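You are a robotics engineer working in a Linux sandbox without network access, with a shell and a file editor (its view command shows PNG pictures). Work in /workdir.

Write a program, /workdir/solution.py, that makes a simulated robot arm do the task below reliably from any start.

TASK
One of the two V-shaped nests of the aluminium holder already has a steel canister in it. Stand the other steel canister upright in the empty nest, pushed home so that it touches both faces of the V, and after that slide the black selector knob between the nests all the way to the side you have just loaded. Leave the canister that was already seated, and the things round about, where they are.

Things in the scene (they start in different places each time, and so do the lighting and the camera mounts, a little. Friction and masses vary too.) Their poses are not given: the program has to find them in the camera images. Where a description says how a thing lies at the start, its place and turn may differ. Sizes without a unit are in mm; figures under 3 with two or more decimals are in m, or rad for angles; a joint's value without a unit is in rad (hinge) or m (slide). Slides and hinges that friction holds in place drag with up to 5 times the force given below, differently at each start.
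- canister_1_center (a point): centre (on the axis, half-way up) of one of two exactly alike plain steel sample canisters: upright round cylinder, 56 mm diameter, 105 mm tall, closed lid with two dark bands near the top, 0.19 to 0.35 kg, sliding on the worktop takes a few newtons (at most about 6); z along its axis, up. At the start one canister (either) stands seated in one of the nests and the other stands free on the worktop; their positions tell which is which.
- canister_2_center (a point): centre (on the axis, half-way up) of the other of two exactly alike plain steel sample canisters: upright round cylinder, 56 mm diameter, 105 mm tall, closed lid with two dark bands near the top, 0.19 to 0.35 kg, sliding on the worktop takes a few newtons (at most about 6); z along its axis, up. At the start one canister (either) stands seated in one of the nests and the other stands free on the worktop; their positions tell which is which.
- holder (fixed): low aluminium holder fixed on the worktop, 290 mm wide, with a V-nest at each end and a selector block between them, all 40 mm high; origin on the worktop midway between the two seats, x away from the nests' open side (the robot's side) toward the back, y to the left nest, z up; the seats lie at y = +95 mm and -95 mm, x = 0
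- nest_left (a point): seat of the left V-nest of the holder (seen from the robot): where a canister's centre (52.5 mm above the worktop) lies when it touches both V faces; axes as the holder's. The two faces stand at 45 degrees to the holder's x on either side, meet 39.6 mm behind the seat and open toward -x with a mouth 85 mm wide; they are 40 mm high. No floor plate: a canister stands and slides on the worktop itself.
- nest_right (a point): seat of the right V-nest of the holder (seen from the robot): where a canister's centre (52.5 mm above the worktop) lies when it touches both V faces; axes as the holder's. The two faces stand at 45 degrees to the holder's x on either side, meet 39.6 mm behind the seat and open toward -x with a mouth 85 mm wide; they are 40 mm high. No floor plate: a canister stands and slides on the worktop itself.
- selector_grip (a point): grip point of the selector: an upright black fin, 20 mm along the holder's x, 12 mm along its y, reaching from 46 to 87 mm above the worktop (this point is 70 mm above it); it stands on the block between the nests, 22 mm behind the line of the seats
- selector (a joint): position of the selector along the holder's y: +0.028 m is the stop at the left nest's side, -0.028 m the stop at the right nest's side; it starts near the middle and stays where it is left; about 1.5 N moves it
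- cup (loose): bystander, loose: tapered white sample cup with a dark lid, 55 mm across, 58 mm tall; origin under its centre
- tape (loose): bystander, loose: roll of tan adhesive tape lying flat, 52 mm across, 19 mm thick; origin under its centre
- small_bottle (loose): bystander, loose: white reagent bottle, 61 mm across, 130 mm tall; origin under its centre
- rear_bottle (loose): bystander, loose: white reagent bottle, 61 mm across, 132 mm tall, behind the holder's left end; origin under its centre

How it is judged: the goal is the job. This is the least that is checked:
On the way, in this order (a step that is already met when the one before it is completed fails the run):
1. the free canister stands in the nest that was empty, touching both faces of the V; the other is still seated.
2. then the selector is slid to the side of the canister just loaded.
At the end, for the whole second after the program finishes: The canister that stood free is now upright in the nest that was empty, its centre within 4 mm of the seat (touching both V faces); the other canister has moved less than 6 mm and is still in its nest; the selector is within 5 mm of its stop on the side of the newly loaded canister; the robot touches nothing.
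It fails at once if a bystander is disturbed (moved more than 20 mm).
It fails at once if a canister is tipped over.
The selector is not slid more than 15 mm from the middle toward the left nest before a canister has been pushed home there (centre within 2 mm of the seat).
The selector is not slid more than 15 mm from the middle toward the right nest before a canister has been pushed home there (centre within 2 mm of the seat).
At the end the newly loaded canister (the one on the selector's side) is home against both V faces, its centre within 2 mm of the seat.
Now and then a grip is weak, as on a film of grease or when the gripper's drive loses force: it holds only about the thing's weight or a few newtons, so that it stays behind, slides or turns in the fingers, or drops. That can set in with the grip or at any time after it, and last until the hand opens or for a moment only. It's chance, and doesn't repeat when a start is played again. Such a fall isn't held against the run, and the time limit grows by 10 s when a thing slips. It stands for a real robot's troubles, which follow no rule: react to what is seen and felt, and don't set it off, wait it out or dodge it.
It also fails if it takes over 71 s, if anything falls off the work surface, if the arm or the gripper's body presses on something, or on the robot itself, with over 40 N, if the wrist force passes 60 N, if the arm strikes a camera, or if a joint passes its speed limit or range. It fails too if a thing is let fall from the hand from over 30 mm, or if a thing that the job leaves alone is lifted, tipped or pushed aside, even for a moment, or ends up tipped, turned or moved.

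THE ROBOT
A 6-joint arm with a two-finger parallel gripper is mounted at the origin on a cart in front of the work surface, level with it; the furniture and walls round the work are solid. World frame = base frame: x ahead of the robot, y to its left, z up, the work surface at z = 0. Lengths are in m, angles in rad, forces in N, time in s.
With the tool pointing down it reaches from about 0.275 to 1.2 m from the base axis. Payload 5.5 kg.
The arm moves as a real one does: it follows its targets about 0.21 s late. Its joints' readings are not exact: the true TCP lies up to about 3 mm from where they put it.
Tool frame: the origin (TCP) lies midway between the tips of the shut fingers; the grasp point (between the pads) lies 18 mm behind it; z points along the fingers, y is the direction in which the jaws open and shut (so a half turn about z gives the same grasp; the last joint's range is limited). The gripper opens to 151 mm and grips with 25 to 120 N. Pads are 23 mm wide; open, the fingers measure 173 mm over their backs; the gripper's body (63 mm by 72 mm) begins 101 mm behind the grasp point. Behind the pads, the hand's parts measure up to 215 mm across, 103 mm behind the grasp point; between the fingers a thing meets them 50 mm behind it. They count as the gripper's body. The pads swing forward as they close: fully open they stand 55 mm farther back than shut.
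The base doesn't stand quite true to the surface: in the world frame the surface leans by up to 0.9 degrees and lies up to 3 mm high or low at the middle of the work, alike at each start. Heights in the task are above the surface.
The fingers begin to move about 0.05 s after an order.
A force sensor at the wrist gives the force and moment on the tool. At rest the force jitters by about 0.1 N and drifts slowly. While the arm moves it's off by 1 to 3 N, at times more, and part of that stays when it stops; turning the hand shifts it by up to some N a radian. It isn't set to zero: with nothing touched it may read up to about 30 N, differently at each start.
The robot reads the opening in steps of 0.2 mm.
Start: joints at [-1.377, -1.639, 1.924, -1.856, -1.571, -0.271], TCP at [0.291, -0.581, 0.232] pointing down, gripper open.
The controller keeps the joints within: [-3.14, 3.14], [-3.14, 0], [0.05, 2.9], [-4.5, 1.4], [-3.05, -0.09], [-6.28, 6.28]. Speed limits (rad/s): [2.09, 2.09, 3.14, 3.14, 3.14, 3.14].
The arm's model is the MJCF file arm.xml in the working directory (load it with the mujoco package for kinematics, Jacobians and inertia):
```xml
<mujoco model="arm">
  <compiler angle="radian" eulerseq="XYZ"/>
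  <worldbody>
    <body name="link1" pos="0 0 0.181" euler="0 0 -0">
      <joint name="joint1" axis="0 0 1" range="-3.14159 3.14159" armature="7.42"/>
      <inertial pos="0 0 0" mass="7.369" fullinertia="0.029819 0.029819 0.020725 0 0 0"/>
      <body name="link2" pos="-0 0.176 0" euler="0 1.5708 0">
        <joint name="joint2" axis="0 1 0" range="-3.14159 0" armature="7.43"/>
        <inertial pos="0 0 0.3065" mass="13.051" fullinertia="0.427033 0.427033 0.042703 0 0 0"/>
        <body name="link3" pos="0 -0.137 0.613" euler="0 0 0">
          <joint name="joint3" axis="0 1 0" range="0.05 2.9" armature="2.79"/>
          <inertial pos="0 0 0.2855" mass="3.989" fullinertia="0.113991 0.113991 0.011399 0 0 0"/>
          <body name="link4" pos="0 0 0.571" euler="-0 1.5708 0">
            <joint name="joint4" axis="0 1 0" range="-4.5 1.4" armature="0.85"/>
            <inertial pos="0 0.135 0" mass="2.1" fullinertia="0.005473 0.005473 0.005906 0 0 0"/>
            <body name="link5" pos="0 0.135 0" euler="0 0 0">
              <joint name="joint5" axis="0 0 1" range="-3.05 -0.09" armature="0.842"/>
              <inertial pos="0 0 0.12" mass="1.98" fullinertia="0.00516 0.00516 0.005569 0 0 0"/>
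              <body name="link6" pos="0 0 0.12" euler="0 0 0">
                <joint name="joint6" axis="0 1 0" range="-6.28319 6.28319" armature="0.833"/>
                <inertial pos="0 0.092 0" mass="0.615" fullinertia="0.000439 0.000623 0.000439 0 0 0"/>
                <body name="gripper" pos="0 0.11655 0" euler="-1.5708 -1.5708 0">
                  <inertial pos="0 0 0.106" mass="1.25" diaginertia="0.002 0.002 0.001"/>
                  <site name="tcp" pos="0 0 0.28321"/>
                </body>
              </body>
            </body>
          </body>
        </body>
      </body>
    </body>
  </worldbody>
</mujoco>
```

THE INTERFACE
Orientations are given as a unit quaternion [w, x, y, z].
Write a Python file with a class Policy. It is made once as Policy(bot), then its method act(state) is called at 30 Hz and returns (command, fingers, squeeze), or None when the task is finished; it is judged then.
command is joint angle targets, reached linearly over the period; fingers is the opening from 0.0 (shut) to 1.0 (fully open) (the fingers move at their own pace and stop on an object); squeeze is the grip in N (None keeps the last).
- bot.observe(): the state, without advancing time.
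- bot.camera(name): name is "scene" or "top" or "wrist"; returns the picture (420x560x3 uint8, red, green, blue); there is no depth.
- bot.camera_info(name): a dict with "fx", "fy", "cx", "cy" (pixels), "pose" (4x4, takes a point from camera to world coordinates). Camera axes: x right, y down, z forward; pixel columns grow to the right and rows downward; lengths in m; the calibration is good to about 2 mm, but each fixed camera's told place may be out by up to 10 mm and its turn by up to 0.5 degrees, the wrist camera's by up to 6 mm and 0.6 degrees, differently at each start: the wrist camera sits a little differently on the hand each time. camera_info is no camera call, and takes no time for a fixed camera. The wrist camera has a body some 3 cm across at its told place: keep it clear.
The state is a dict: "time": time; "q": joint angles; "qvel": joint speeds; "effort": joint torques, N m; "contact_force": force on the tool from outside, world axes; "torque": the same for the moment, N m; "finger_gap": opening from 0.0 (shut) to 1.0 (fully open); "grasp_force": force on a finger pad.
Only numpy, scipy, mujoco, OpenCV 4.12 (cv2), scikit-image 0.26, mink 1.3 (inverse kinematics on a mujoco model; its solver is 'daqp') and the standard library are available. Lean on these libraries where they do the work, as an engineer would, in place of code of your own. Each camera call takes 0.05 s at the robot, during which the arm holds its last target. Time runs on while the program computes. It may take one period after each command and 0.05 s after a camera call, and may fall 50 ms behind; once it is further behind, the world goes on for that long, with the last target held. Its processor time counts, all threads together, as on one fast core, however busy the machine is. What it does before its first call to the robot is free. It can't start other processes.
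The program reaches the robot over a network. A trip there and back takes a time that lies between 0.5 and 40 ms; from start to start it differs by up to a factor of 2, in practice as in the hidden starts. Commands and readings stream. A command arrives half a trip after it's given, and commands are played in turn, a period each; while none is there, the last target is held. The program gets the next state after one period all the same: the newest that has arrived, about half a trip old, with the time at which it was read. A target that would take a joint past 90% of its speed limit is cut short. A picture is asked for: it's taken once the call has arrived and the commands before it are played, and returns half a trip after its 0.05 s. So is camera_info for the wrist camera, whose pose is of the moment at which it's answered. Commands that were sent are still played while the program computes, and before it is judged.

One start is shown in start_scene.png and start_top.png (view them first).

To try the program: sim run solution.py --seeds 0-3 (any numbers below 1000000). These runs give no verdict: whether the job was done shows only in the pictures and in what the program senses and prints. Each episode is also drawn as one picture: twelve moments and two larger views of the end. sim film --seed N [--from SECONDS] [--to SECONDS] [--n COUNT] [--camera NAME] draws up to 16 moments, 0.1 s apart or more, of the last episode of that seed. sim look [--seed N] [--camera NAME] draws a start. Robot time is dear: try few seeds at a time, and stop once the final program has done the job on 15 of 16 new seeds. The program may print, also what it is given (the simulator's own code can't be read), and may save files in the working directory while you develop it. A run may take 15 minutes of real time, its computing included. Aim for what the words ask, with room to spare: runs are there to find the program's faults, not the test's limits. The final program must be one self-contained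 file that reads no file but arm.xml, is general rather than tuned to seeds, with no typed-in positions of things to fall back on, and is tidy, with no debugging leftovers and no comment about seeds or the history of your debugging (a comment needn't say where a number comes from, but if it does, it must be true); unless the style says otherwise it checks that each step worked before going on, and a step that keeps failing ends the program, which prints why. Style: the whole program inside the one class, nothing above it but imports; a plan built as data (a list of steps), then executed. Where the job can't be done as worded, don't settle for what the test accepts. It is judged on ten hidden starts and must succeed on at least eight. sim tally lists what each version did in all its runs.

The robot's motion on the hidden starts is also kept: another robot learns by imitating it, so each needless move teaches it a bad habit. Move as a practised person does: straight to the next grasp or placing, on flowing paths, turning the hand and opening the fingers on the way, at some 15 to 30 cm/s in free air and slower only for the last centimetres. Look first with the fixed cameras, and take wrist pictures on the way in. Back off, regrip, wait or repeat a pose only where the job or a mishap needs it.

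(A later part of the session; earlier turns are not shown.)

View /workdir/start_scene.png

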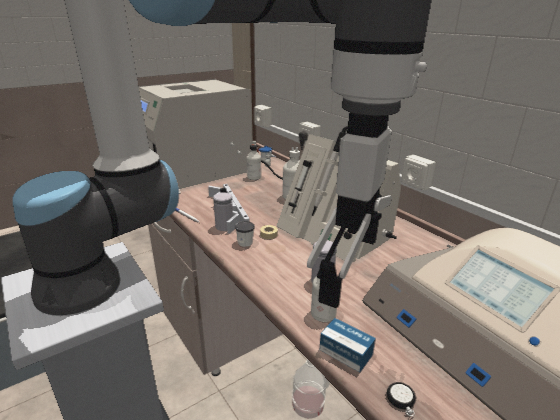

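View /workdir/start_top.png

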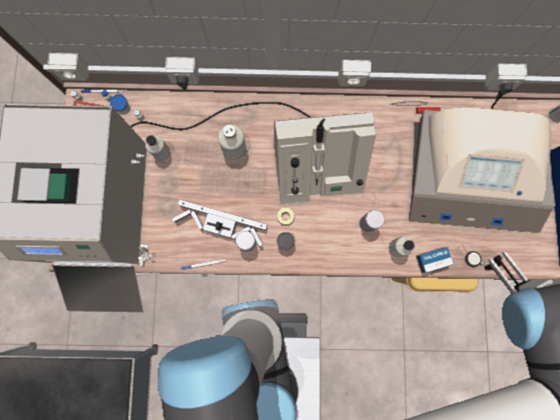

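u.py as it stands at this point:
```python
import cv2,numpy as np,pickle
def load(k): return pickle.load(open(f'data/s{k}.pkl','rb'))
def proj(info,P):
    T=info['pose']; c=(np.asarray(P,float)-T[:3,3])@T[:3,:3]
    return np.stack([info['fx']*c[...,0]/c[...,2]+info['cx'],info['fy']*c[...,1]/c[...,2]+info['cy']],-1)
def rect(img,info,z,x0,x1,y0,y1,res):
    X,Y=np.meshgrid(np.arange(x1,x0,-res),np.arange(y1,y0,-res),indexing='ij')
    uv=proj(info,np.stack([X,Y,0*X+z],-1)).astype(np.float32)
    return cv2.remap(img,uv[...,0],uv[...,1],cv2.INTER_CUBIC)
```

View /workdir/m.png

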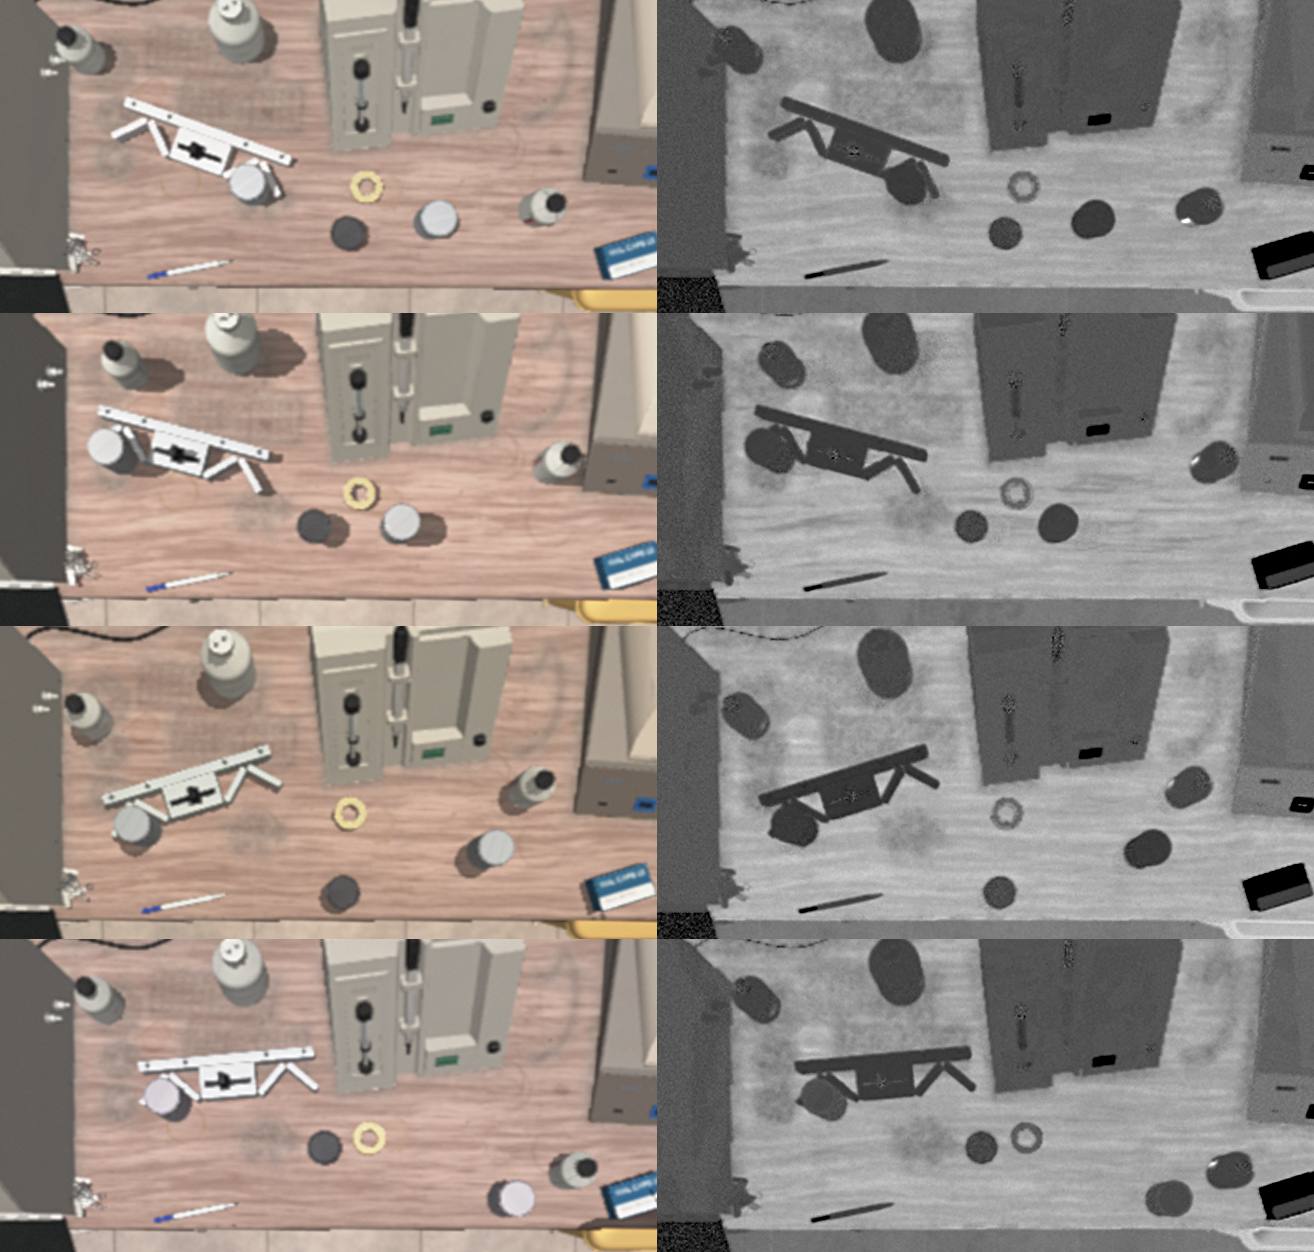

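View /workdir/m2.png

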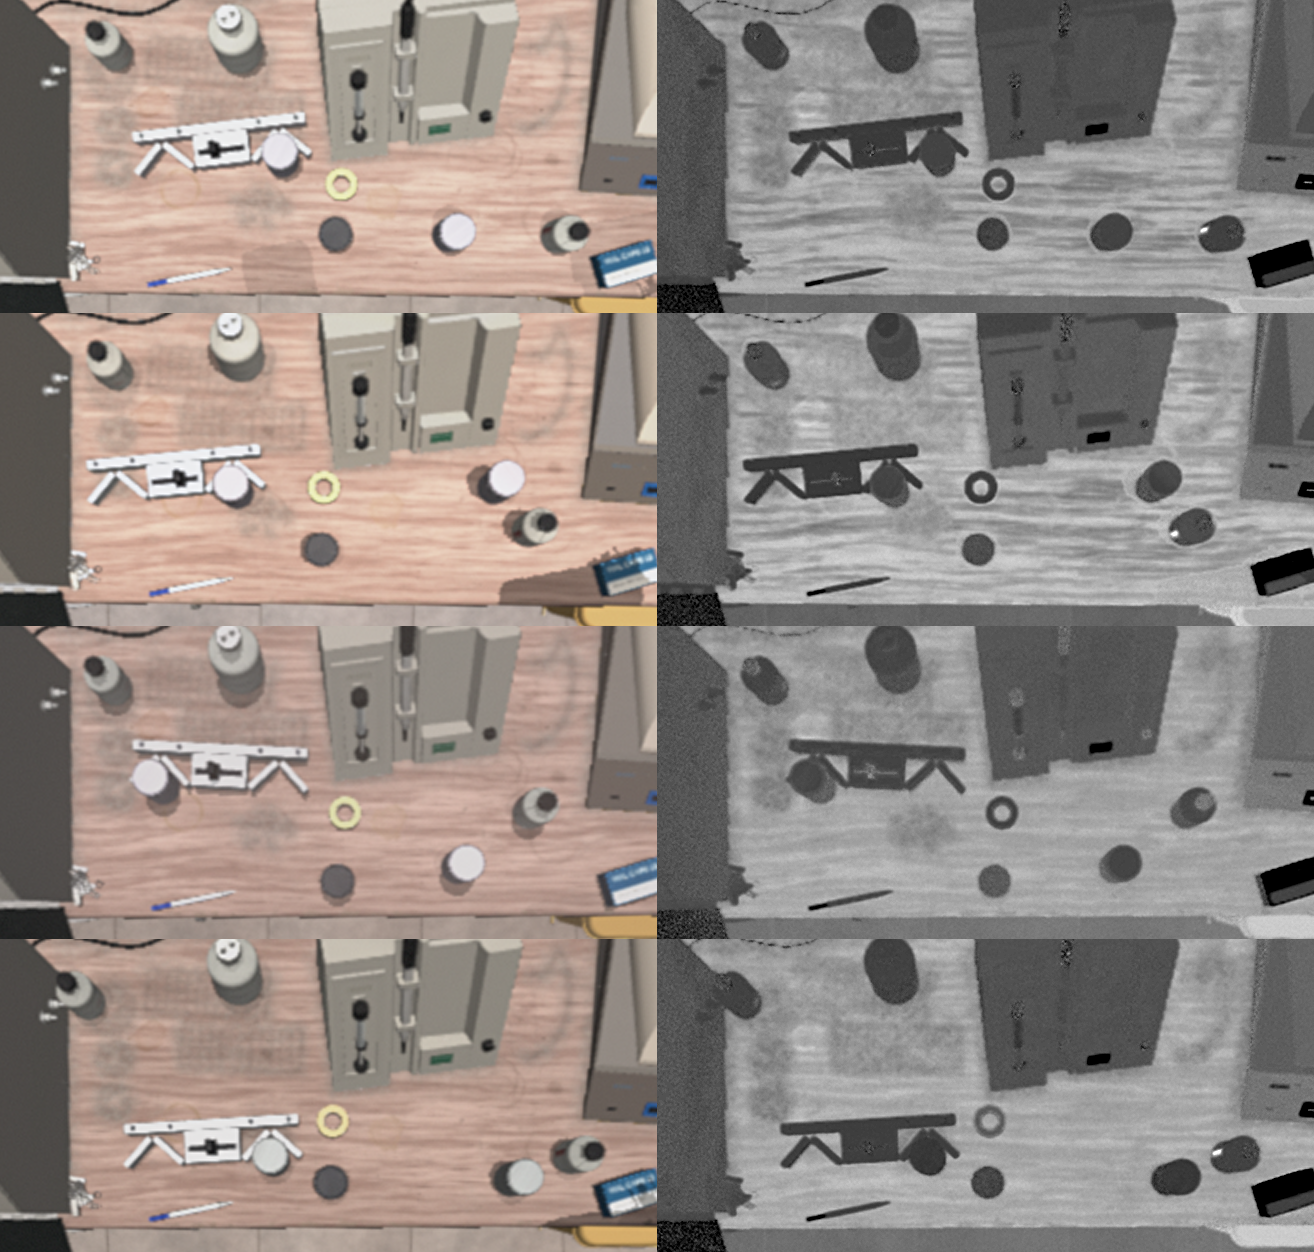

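```bash
cd /workdir; cat > explore.py <<'E'
import numpy as np, pickle, mujoco, mink
class Policy:
    def __init__(s,bot):
        s.bot=bot; s.m=mujoco.MjModel.from_xml_path('arm.xml'); s.c=mink.Configuration(s.m)
        s.t=mink.FrameTask('tcp','site',1.,1.)
        s.st=bot.observe(); s.c.update(s.st['q']); T=s.c.get_transform_frame_to_world('tcp','site').as_matrix()
        print(T.round(3)); print((np.linalg.inv(T)@bot.camera_info('wrist')['pose']).round(5))
        s.p=np.r_[T[:3,3],np.arctan2(T[1,0],T[0,0])]; s.f=1.; s.log=[]; s.pics=[]; s.g=s.run()
        s.yaw0=s.p[3]
    def ik(s,p):
        c,n=np.cos(p[3]),np.sin(p[3]); T=np.eye(4); T[:3,:3]=[[c,n,0],[n,-c,0],[0,0,-1]]; T[:3,3]=p[:3]
        s.t.set_target(mink.SE3.from_matrix(T))
        for _ in range(3): s.c.integrate_inplace(mink.solve_ik(s.c,[s.t],1.,'daqp',damping=1e-8),1.)
        return s.c.q.copy()
    def go(s,p,T):
        a=s.p.copy(); n=int(T*30)
        for i in range(1,n+1):
            u=i/n; s.p=a+(np.array(p)-a)*(u**3*(10-15*u+6*u*u)); yield
    def wait(s,n):
        for _ in range(n): yield
    def pic(s,*names):
        for n in names:
            t0=s.bot.observe()['time']; im=s.bot.camera(n); st=s.bot.observe(); info=s.bot.camera_info(n)
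            s.pics.append((n,im,info,st,t0))
    def run(s):
        y=s.yaw0+np.radians(58.5)
        yield from s.go([.42,-.3,.2,s.yaw0+np.radians(20)],1.6); yield from s.wait(15); s.pic('scene','wrist')
        for w in [90,70,56,0]:
            s.f=w/151; yield from s.wait(22); s.pic('scene','wrist')
        s.f=90/151
        yield from s.go([.44,-.195,.16,y],1.2); yield from s.wait(15); s.pic('wrist')
        yield from s.go([.49,.19,.16,y-.3],2); yield from s.wait(15); s.pic('wrist','scene')
        s.f=0
        yield from s.go([.52,.25,.125,y-.3],1); yield from s.wait(20); s.pic('wrist','scene')
        pickle.dump((s.pics,s.log),open('data/ex.pkl','wb'))
    def act(s,st):
        s.st=st
        try: next(s.g)
        except StopIteration: return None
        q=s.ik(s.p); s.log.append((st,s.p.copy(),q,s.f))
        return q,s.f,40
E
python - <<'E'
import mujoco,numpy as np
from u import *
m=mujoco.MjModel.from_xml_path('arm.xml');d=mujoco.MjData(m)
for k in range(4):
    D=load(k);d.qpos[:]=D['state']['q'];mujoco.mj_forward(m,d);T=np.eye(4);T[:3,:3]=d.site_xmat[0].reshape(3,3);T[:3,3]=d.site_xpos[0]
    if k==0:print(T.round(3))
    print((np.linalg.inv(T)@D['wrist'][1]['pose']).round(4)[:3], [D['wrist'][1][x] for x in ('fx','cx','cy')])
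R=[load(k)['wrist'][0][220:330,:,::-1] for k in range(8)]
cv2.imwrite('m.png',cv2.resize(np.vstack(R),None,fx=1.5,fy=1.5))
E
sim run explore.py --seeds 0
```

```text
[[ 0.448 -0.894 -0.     0.291]
 [-0.894 -0.448 -0.    -0.581]
 [-0.     0.    -1.     0.232]
 [ 0.     0.     0.     1.   ]]
[[-2.000e-04 -9.542e-01 -2.993e-01  7.850e-02]
 [ 1.000e+00  0.000e+00 -8.000e-04 -6.300e-03]
 [ 8.000e-04 -2.993e-01  9.542e-01 -2.233e-01]] [292.6533759920932, 282.90515598590844, 214.56508790733898]
[[-2.000e-04 -9.542e-01 -2.993e-01  7.850e-02]
 [ 1.000e+00  0.000e+00 -8.000e-04 -6.300e-03]
 [ 8.000e-04 -2.993e-01  9.542e-01 -2.233e-01]] [292.6533759920932, 282.90515598590844, 214.56508790733898]
[[-2.000e-04 -9.542e-01 -2.993e-01  7.850e-02]
 [ 1.000e+00  0.000e+00 -8.000e-04 -6.300e-03]
 [ 8.000e-04 -2.993e-01  9.542e-01 -2.233e-01]] [292.6533759920932, 282.90515598590844, 214.56508790733898]
[[-2.000e-04 -9.542e-01 -2.993e-01  7.850e-02]
 [ 1.000e+00  0.000e+00 -8.000e-04 -6.300e-03]
 [ 8.000e-04 -2.993e-01  9.542e-01 -2.233e-01]] [292.6533759920932, 282.90515598590844, 214.56508790733898]
seed 0: ran (13.52 s)
  peaks (forces smoothed over 0.04 s; joint_speed as a share of its limit): {'wrist_N': 1.19, 'joint_speed': 0.38}
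  printed:
    [[ 0.448 -0.894 -0.     0.291]
     [-0.894 -0.448  0.    -0.581]
     [-0.     0.    -1.     0.232]
     [ 0.     0.     0.     1.   ]]
    [[-2.3000e-04 -9.5416e-01 -2.9930e-01  7.8480e-02]
     [ 1.0000e+00  1.0000e-05 -7.9000e-04 -6.2700e-03]
     [ 7.6000e-04 -2.9930e-01  9.5416e-01 -2.2331e-01]
     [ 0.0000e+00  0.0000e+00  0.0000e+00  1.0000e+00]]
seed 0 drawn, picture: /workdir/pics/film_9_0.png
1 run
```

```bash
cd /workdir; cp m.png m3.png; python - <<'E'
from u import *
P,L=pickle.load(open('data/ex.pkl','rb'))
for p in P: print(p[0],round(p[4],3),round(p[3]['time'],3),p[3]['finger_gap']*151)
W=[p[1][...,::-1] for p in P if p[0]=='wrist']; S=[p[1][...,::-1] for p in P if p[0]=='scene']
cv2.imwrite('m.png',np.vstack([np.hstack(W[:3]),np.hstack(W[3:6]),np.hstack(W[6:]+[S[-1]])]))
cv2.imwrite('m2.png',np.hstack([cv2.resize(s[40:260,250:380],None,fx=3,fy=3,interpolation=cv2.INTER_CUBIC) for s in S[:5]]))
E
```

View /workdir/m.png

View /workdir/m2.png

View /workdir/m3.png

```text
scene 2.117 2.192 150.89586206896553
wrist 2.192 2.267 150.89586206896553
scene 3.017 3.1 89.95714854111407
wrist 3.1 3.167 89.95714854111407
scene 3.925 4.0 70.05879310344828
wrist 4.0 4.075 70.05879310344828
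scene 4.825 4.908 55.96412466843501
wrist 4.908 4.975 55.96412466843501
scene 5.733 5.808 0.0
wrist 5.808 5.883 0.0
wrist 7.6 7.683 89.95714854111407
wrist 10.2 10.283 89.95714854111407
scene 10.3 10.375 89.95714854111407
wrist 12.042 12.117 -0.0
scene 12.142 12.208 0.0
```

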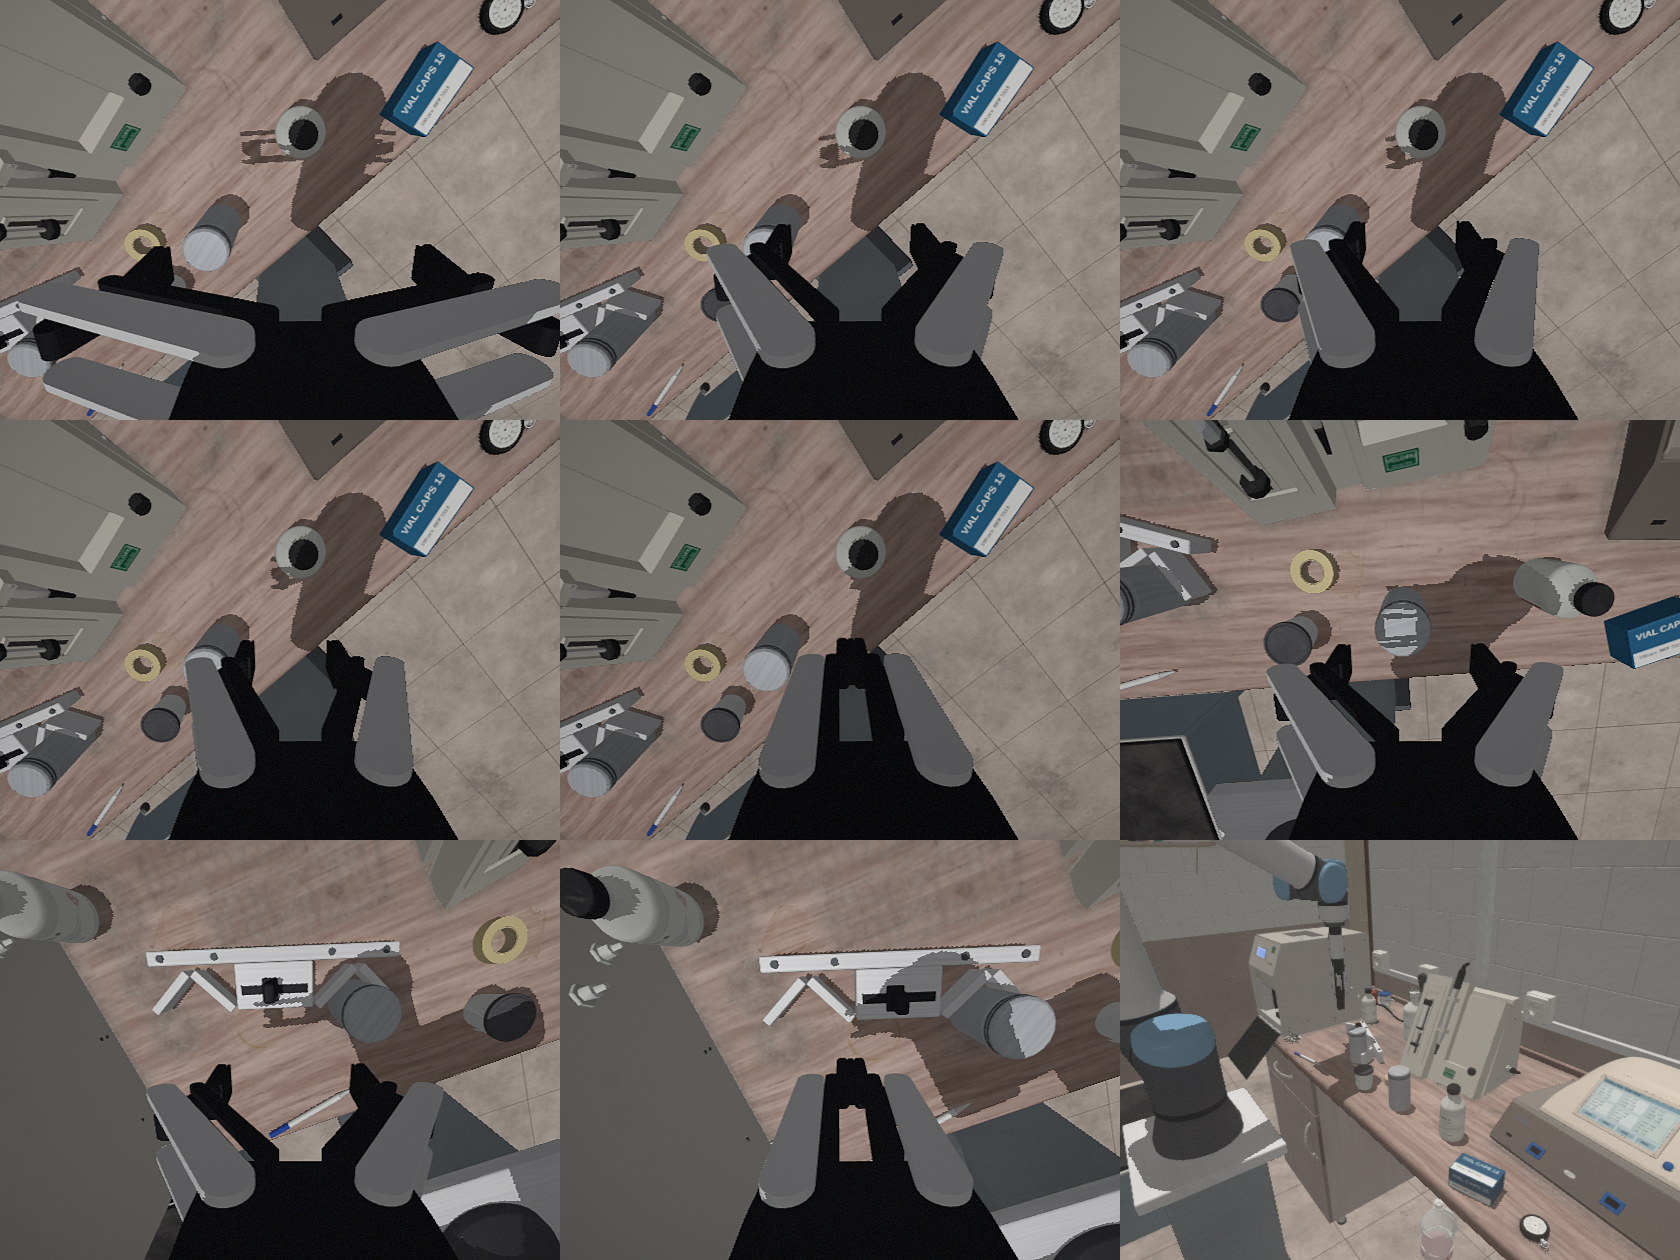

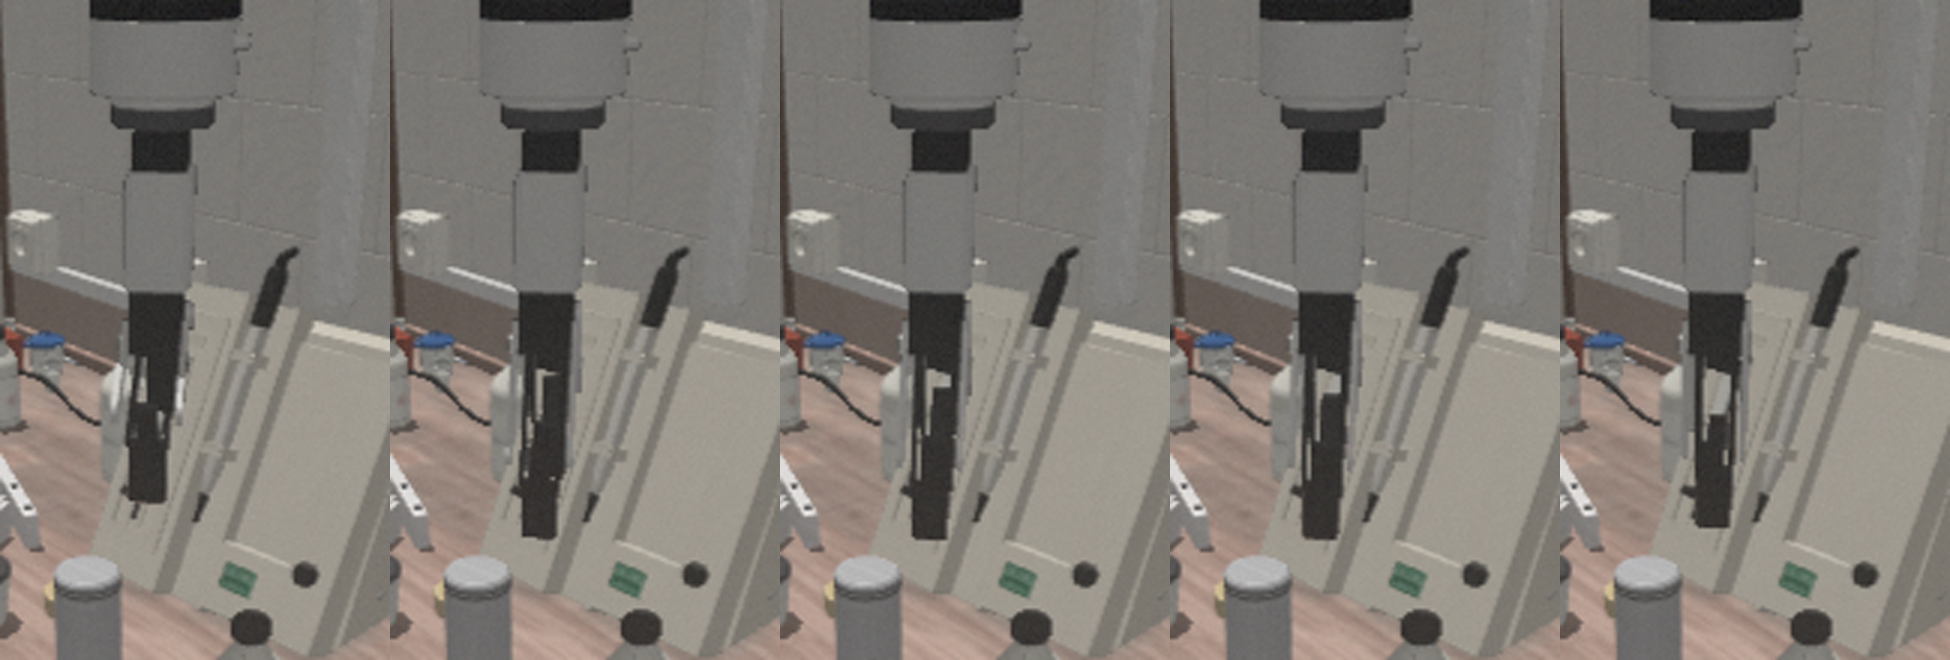

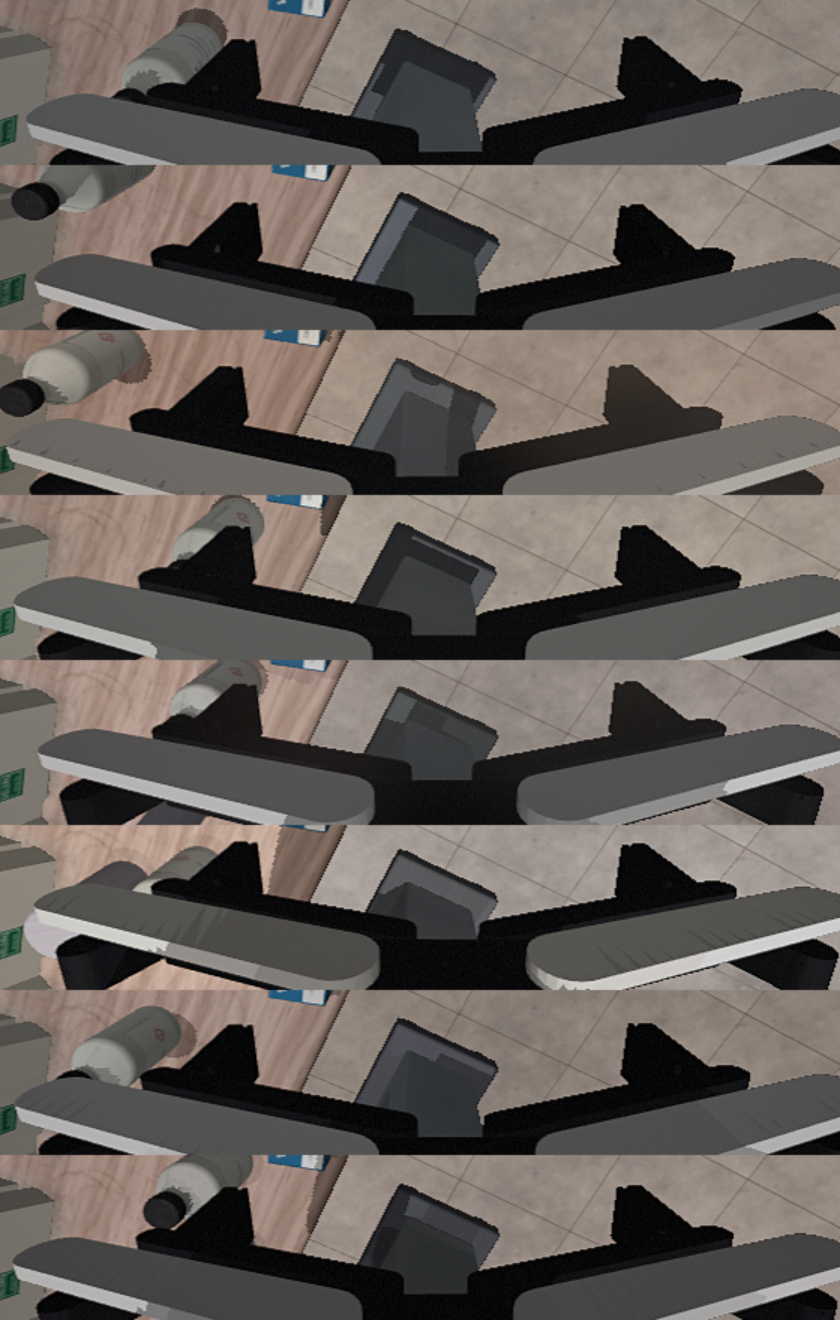

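```bash
cd /workdir; mkdir -p looks; time (for s in $(seq 100 159); do f=$(sim look --seed $s --camera top | awk '{print $2}'); cp $f looks/t$s.png; done); cat > reg.py <<'E'
from u import *
import glob
img0,info0=load(1)['top']
sift=cv2.SIFT_create(contrastThreshold=0.01)
def g(i): return cv2.resize(cv2.cvtColor(i,cv2.COLOR_RGB2GRAY),None,fx=2,fy=2)
m=np.zeros((840,1120),np.uint8); m[180:560,140:1040]=255
k0,d0=sift.detectAndCompute(g(img0),m)
K=np.array([[info0['fx'],0,info0['cx']],[0,info0['fy'],info0['cy']],[0,0,1]])
out={}
for f in sorted(glob.glob('looks/t*.png')):
    im=cv2.imread(f)[...,::-1].copy(); k,d=sift.detectAndCompute(g(im),m)
    M=[a for a,b in cv2.BFMatcher().knnMatch(d0,d,k=2) if a.distance<.8*b.distance]
    a=np.array([k0[x.queryIdx].pt for x in M])/2-.25; b=np.array([k[x.trainIdx].pt for x in M])/2-.25
    T=info0['pose']; r=np.c_[a,np.ones(len(a))]@np.linalg.inv(K).T@T[:3,:3].T; P=T[:3,3]-r*(T[2,3]/r[:,2:])
    Ti=np.linalg.inv(T)
    ok,rv,tv,inl=cv2.solvePnPRansac(P,b,K,None,cv2.Rodrigues(Ti[:3,:3])[0],Ti[:3,3].copy().reshape(3,1),True,500,1.0)
    Tn=np.eye(4);Tn[:3,:3]=cv2.Rodrigues(rv)[0];Tn[:3,3]=tv.ravel()
    out[f]=(im,dict(info0,pose=np.linalg.inv(Tn))); print(len(inl),out[f][1]['pose'][:3,3].round(2),end=';')
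pickle.dump(out,open('data/looks.pkl','wb'))
R=[rect(*v,0.04,.32,.72,-.5,.45,.003)[...,::-1] for v in out.values()]
cv2.imwrite('m.png',np.vstack([np.hstack(R[i:i+6]) for i in range(0,60,6)]))
E
python reg.py
```

View /workdir/m.png

```text
126 [ 0.49 -0.03  1.44];148 [ 0.43 -0.02  1.44];183 [0.31 0.01 1.38];126 [ 0.37 -0.06  1.41];74 [0.71 0.06 1.36];142 [0.35 0.02 1.39];49 [ 0.26 -0.03  1.36];72 [ 0.46 -0.05  1.4 ];134 [0.31 0.   1.37];102 [0.33 0.04 1.36];88 [ 0.35 -0.03  1.39];36 [ 0.45 -0.02  1.39];89 [ 0.43 -0.02  1.41];98 [ 0.44 -0.02  1.42];164 [ 0.37 -0.03  1.39];142 [ 0.38 -0.01  1.4 ];149 [ 0.29 -0.06  1.36];60 [ 0.36 -0.01  1.4 ];109 [ 0.36 -0.02  1.41];170 [ 0.36 -0.04  1.41];167 [ 0.31 -0.01  1.37];112 [ 0.3  -0.01  1.41];105 [ 0.47 -0.02  1.41];107 [ 0.38 -0.01  1.41];82 [ 0.39 -0.05  1.41];209 [ 0.35 -0.04  1.39];125 [ 0.4  -0.02  1.39];74 [0.48 0.08 1.44];97 [0.39 0.   1.39];98 [ 0.36 -0.02  1.38];120 [ 0.39 -0.01  1.41];174 [ 0.29 -0.    1.38];55 [ 0.41 -0.02  1.42];103 [0.34 0.03 1.39];83 [0.42 0.01 1.42];117 [0.36 0.   1.42];198 [ 0.31 -0.04  1.4 ];108 [ 0.4  -0.01  1.39];84 [ 0.39 -0.    1.41];97 [ 0.44 -0.03  1.43];150 [ 0.36 -0.02  1.38];86 [ 0.36 -0.02  1.39];125 [ 0.37 -0.05  1.39];98 [0.31 0.01 1.39];121 [ 0.35 -0.02  1.39];292 [ 0.32 -0.    1.39];83 [ 0.52 -0.01  1.44];122 [0.29 0.01 1.36];268 [ 0.31 -0.03  1.39];119 [ 0.43 -0.05  1.42];105 [0.34 0.   1.41];37 [ 0.41 -0.02  1.41];91 [ 0.33 -0.01  1.37];55 [ 0.36 -0.02  1.39];37 [ 0.34 -0.02  1.39];88 [ 0.4  -0.03  1.38];84 [ 0.4  -0.    1.41];108 [ 0.4  -0.01  1.41];104 [0.32 0.03 1.36];94 [ 0.35 -0.02  1.41];

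real	4m4.448s
user	0m2.481s
sys	0m0.781s
```

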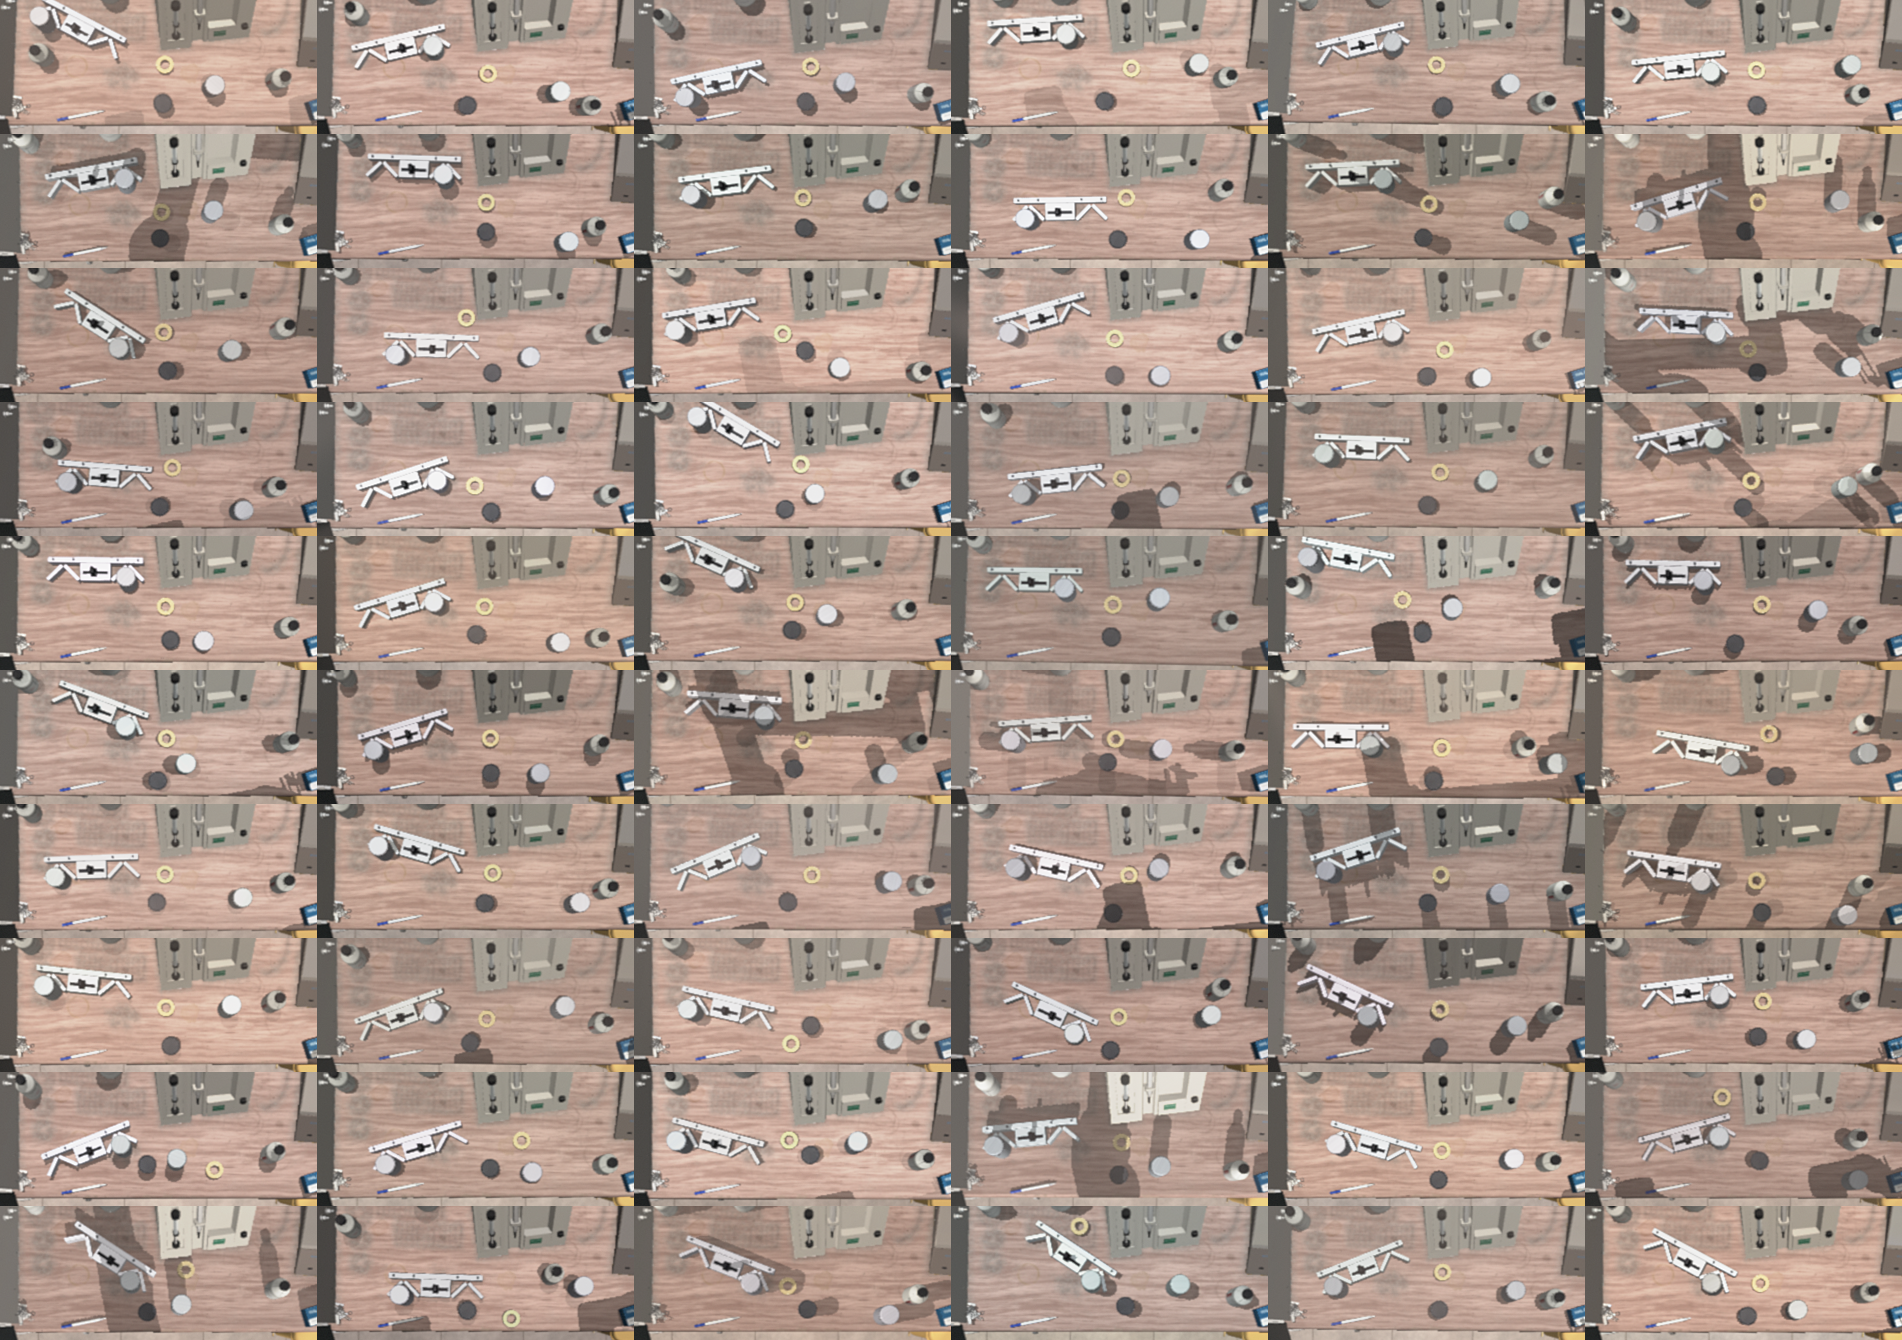

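```bash
cd /workdir; python - <<'E'
from u import *
import mujoco
P,L=pickle.load(open('data/ex.pkl','rb'))
m=mujoco.MjModel.from_xml_path('arm.xml');d=mujoco.MjData(m)
def fk(q):
    d.qpos[:]=q;mujoco.mj_kinematics(m,d);return d.site_xpos[0].copy()
t=np.array([l[0]['time'] for l in L]);X=np.array([fk(l[0]['q']) for l in L]);C=np.array([l[1][:3] for l in L]);F=np.array([l[0]['contact_force'] for l in L])
for i in list(range(0,64,3))+list(range(195,290,4))+[len(L)-1]: print(round(t[i],3),(C[i]*1e3).round(1),(X[i]*1e3).round(1),(F[i]-F[0]).round(1))
print([round(l[0]['finger_gap']*151) for l in L[60:152]])
W=[p for p in P if p[0]=='wrist']
R=[rect(w[1],w[2],0.04,.46,.68,.0,.36,.0004)[...,::-1] for w in W[6:8]]
cv2.imwrite('m.png',np.vstack(R))
try:
    import matplotlib; print('mpl')
except Exception as e: print(e)
E
```

View /workdir/m.png

```text
0.017 [ 291.4 -581.   232. ] [ 291.4 -581.1  232. ] [0. 0. 0.]
0.117 [ 292.  -579.6  231.8] [ 291.4 -581.1  232. ] [ 0. -0. -0.]
0.217 [ 294.5 -574.1  231.2] [ 291.4 -580.9  232. ] [-0.3 -0.1  0. ]
0.317 [ 299.7 -562.9  229.9] [ 291.9 -579.8  231.9] [-0.5 -0.7  0.4]
0.417 [ 307.7 -545.4  228. ] [ 293.8 -575.9  231.4] [-1.2 -1.   0.1]
0.517 [ 318.4 -522.1  225.3] [ 297.7 -567.4  230.4] [-0.6 -1.  -0.3]
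0.617 [ 331.3 -493.9  222.1] [ 304.2 -553.5  228.9] [-1.4 -0.9 -0.3]
0.717 [ 345.7 -462.4  218.5] [ 313.4 -534.   226.8] [-1.5 -1.7  0.1]
0.817 [ 360.7 -429.6  214.8] [ 325.  -509.3  224. ] [-2.2 -1.   0.6]
0.917 [ 375.4 -397.4  211.1] [ 338.4 -480.7  220.8] [-0.8 -1.  -1.3]
1.017 [ 388.9 -367.9  207.7] [ 352.8 -449.7  217.3] [ 0.7  0.  -0.2]
1.117 [ 400.4 -342.8  204.9] [ 367.4 -418.2  213.7] [-1.   0.9  0. ]
1.217 [ 409.4 -323.3  202.6] [ 381.2 -388.1  210.3] [ 0.8  0.9 -1. ]
1.317 [ 415.4 -310.   201.1] [ 393.3 -361.1  207.1] [-1.3  0.7 -0.7]
1.417 [ 418.8 -302.7  200.3] [ 403.3 -338.7  204.6] [-0.5  1.  -1.1]
1.517 [ 419.9 -300.2  200. ] [ 410.6 -321.8  202.5] [ 0.3  1.7 -0.4]
1.617 [ 420. -300.  200.] [ 415.5 -310.6  201.2] [-0.3  1.2  0.2]
1.717 [ 420. -300.  200.] [ 418.1 -304.5  200.5] [-0.   1.1 -0.2]
1.817 [ 420. -300.  200.] [ 419.2 -301.8  200.2] [-0.4  0.2 -0.3]
1.917 [ 420. -300.  200.] [ 419.7 -300.7  200.1] [-0.3 -0.  -0. ]
2.017 [ 420. -300.  200.] [ 419.9 -300.3  200. ] [-0.5  0.1 -0. ]
2.117 [ 420. -300.  200.] [ 420.  -300.1  200. ] [-0.6  0.1 -0.1]
7.367 [ 440. -195.  160.] [ 439.9 -195.7  160.3] [-1.1 -0.2 -0.1]
7.5 [ 440. -195.  160.] [ 440.  -195.2  160.1] [-1.1 -0.6  0. ]
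7.733 [ 440.  -194.9  160. ] [ 440. -195.  160.] [-1.  -0.3  0. ]
7.867 [ 440.4 -191.7  160. ] [ 440. -195.  160.] [-1.  -0.5 -0. ]
8.0 [ 441.8 -181.3  160. ] [ 440.1 -194.1  160. ] [-1.4 -0.8 -0. ]
8.133 [ 444.3 -161.6  160. ] [ 440.8 -189.4  160. ] [-1.4 -1.4 -0.2]
8.267 [ 448.2 -132.2  160. ] [ 442.4 -177.9  160. ] [-1.  -1.3 -0.2]
8.4 [453.1 -94.3 160. ] [ 445.2 -157.6  160. ] [-1.3 -1.8  0.8]
8.533 [458.8 -50.1 160. ] [ 449.4 -128.2  160. ] [-1.3 -0.5 -0.6]
8.667 [465.   -2.5 160. ] [454.7 -90.8 160. ] [-1.  -2.1 -1. ]
8.8 [471.2  45.1 160. ] [460.7 -47.6 160. ] [-0.4 -0.4 -0.5]
8.933 [476.9  89.3 160. ] [467.   -1.4 160.1] [-3.  -0.3  0.5]
9.067 [481.8 127.2 160. ] [473.   44.7 160.1] [-1.8 -0.7  0.3]
9.2 [485.7 156.6 160. ] [478.3  87.6 160.2] [-0.7 -0.5 -0.6]
9.333 [488.2 176.3 160. ] [482.7 124.5 160.2] [-0.2  0.4 -0.7]
9.467 [489.6 186.7 160. ] [486.  153.2 160.1] [-0.7  0.1  0.3]
9.6 [490.  189.9 160. ] [488.2 172.8 160.1] [0.2 0.1 1. ]
9.733 [490. 190. 160.] [489.3 183.7 160.1] [-0.9  0.5 -0.1]
9.867 [490. 190. 160.] [489.8 188.1 160. ] [-1.   0.  -0.2]
10.0 [490. 190. 160.] [489.9 189.5 160. ] [-0.9 -0.2 -0.1]
10.133 [490. 190. 160.] [490.  189.9 160. ] [-0.8 -0.3 -0.1]
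10.442 [490.3 190.5 159.7] [490. 190. 160.] [-0.9 -0.1  0.2]
10.575 [492.6 195.2 157. ] [490.1 190.1 160. ] [-1.1 -0.5 -0. ]
10.708 [497.8 205.7 150.8] [490.9 191.7 159.1] [-1.  -0.9  0.4]
12.008 [520. 250. 125.] [520. 250. 125.] [-0.8 -0.4 -0.2]
[151, 151, 151, 151, 151, 151, 149, 146, 142, 138, 133, 128, 123, 118, 111, 105, 98, 92, 90, 90, 90, 90, 90, 90, 90, 90, 90, 90, 87, 82, 77, 72, 70, 70, 70, 70, 70, 70, 70, 70, 70, 70, 70, 70, 70, 70, 70, 70, 70, 70, 67, 62, 57, 56, 56, 56, 56, 56, 56, 56, 56, 56, 56, 56, 56, 56, 56, 56, 56, 56, 56, 56, 53, 48, 43, 38, 32, 27, 22, 16, 11, 6, 1, 0, 0, 0, 0, 0, 0, 0, 0, 0]
No module named 'matplotlib'
```

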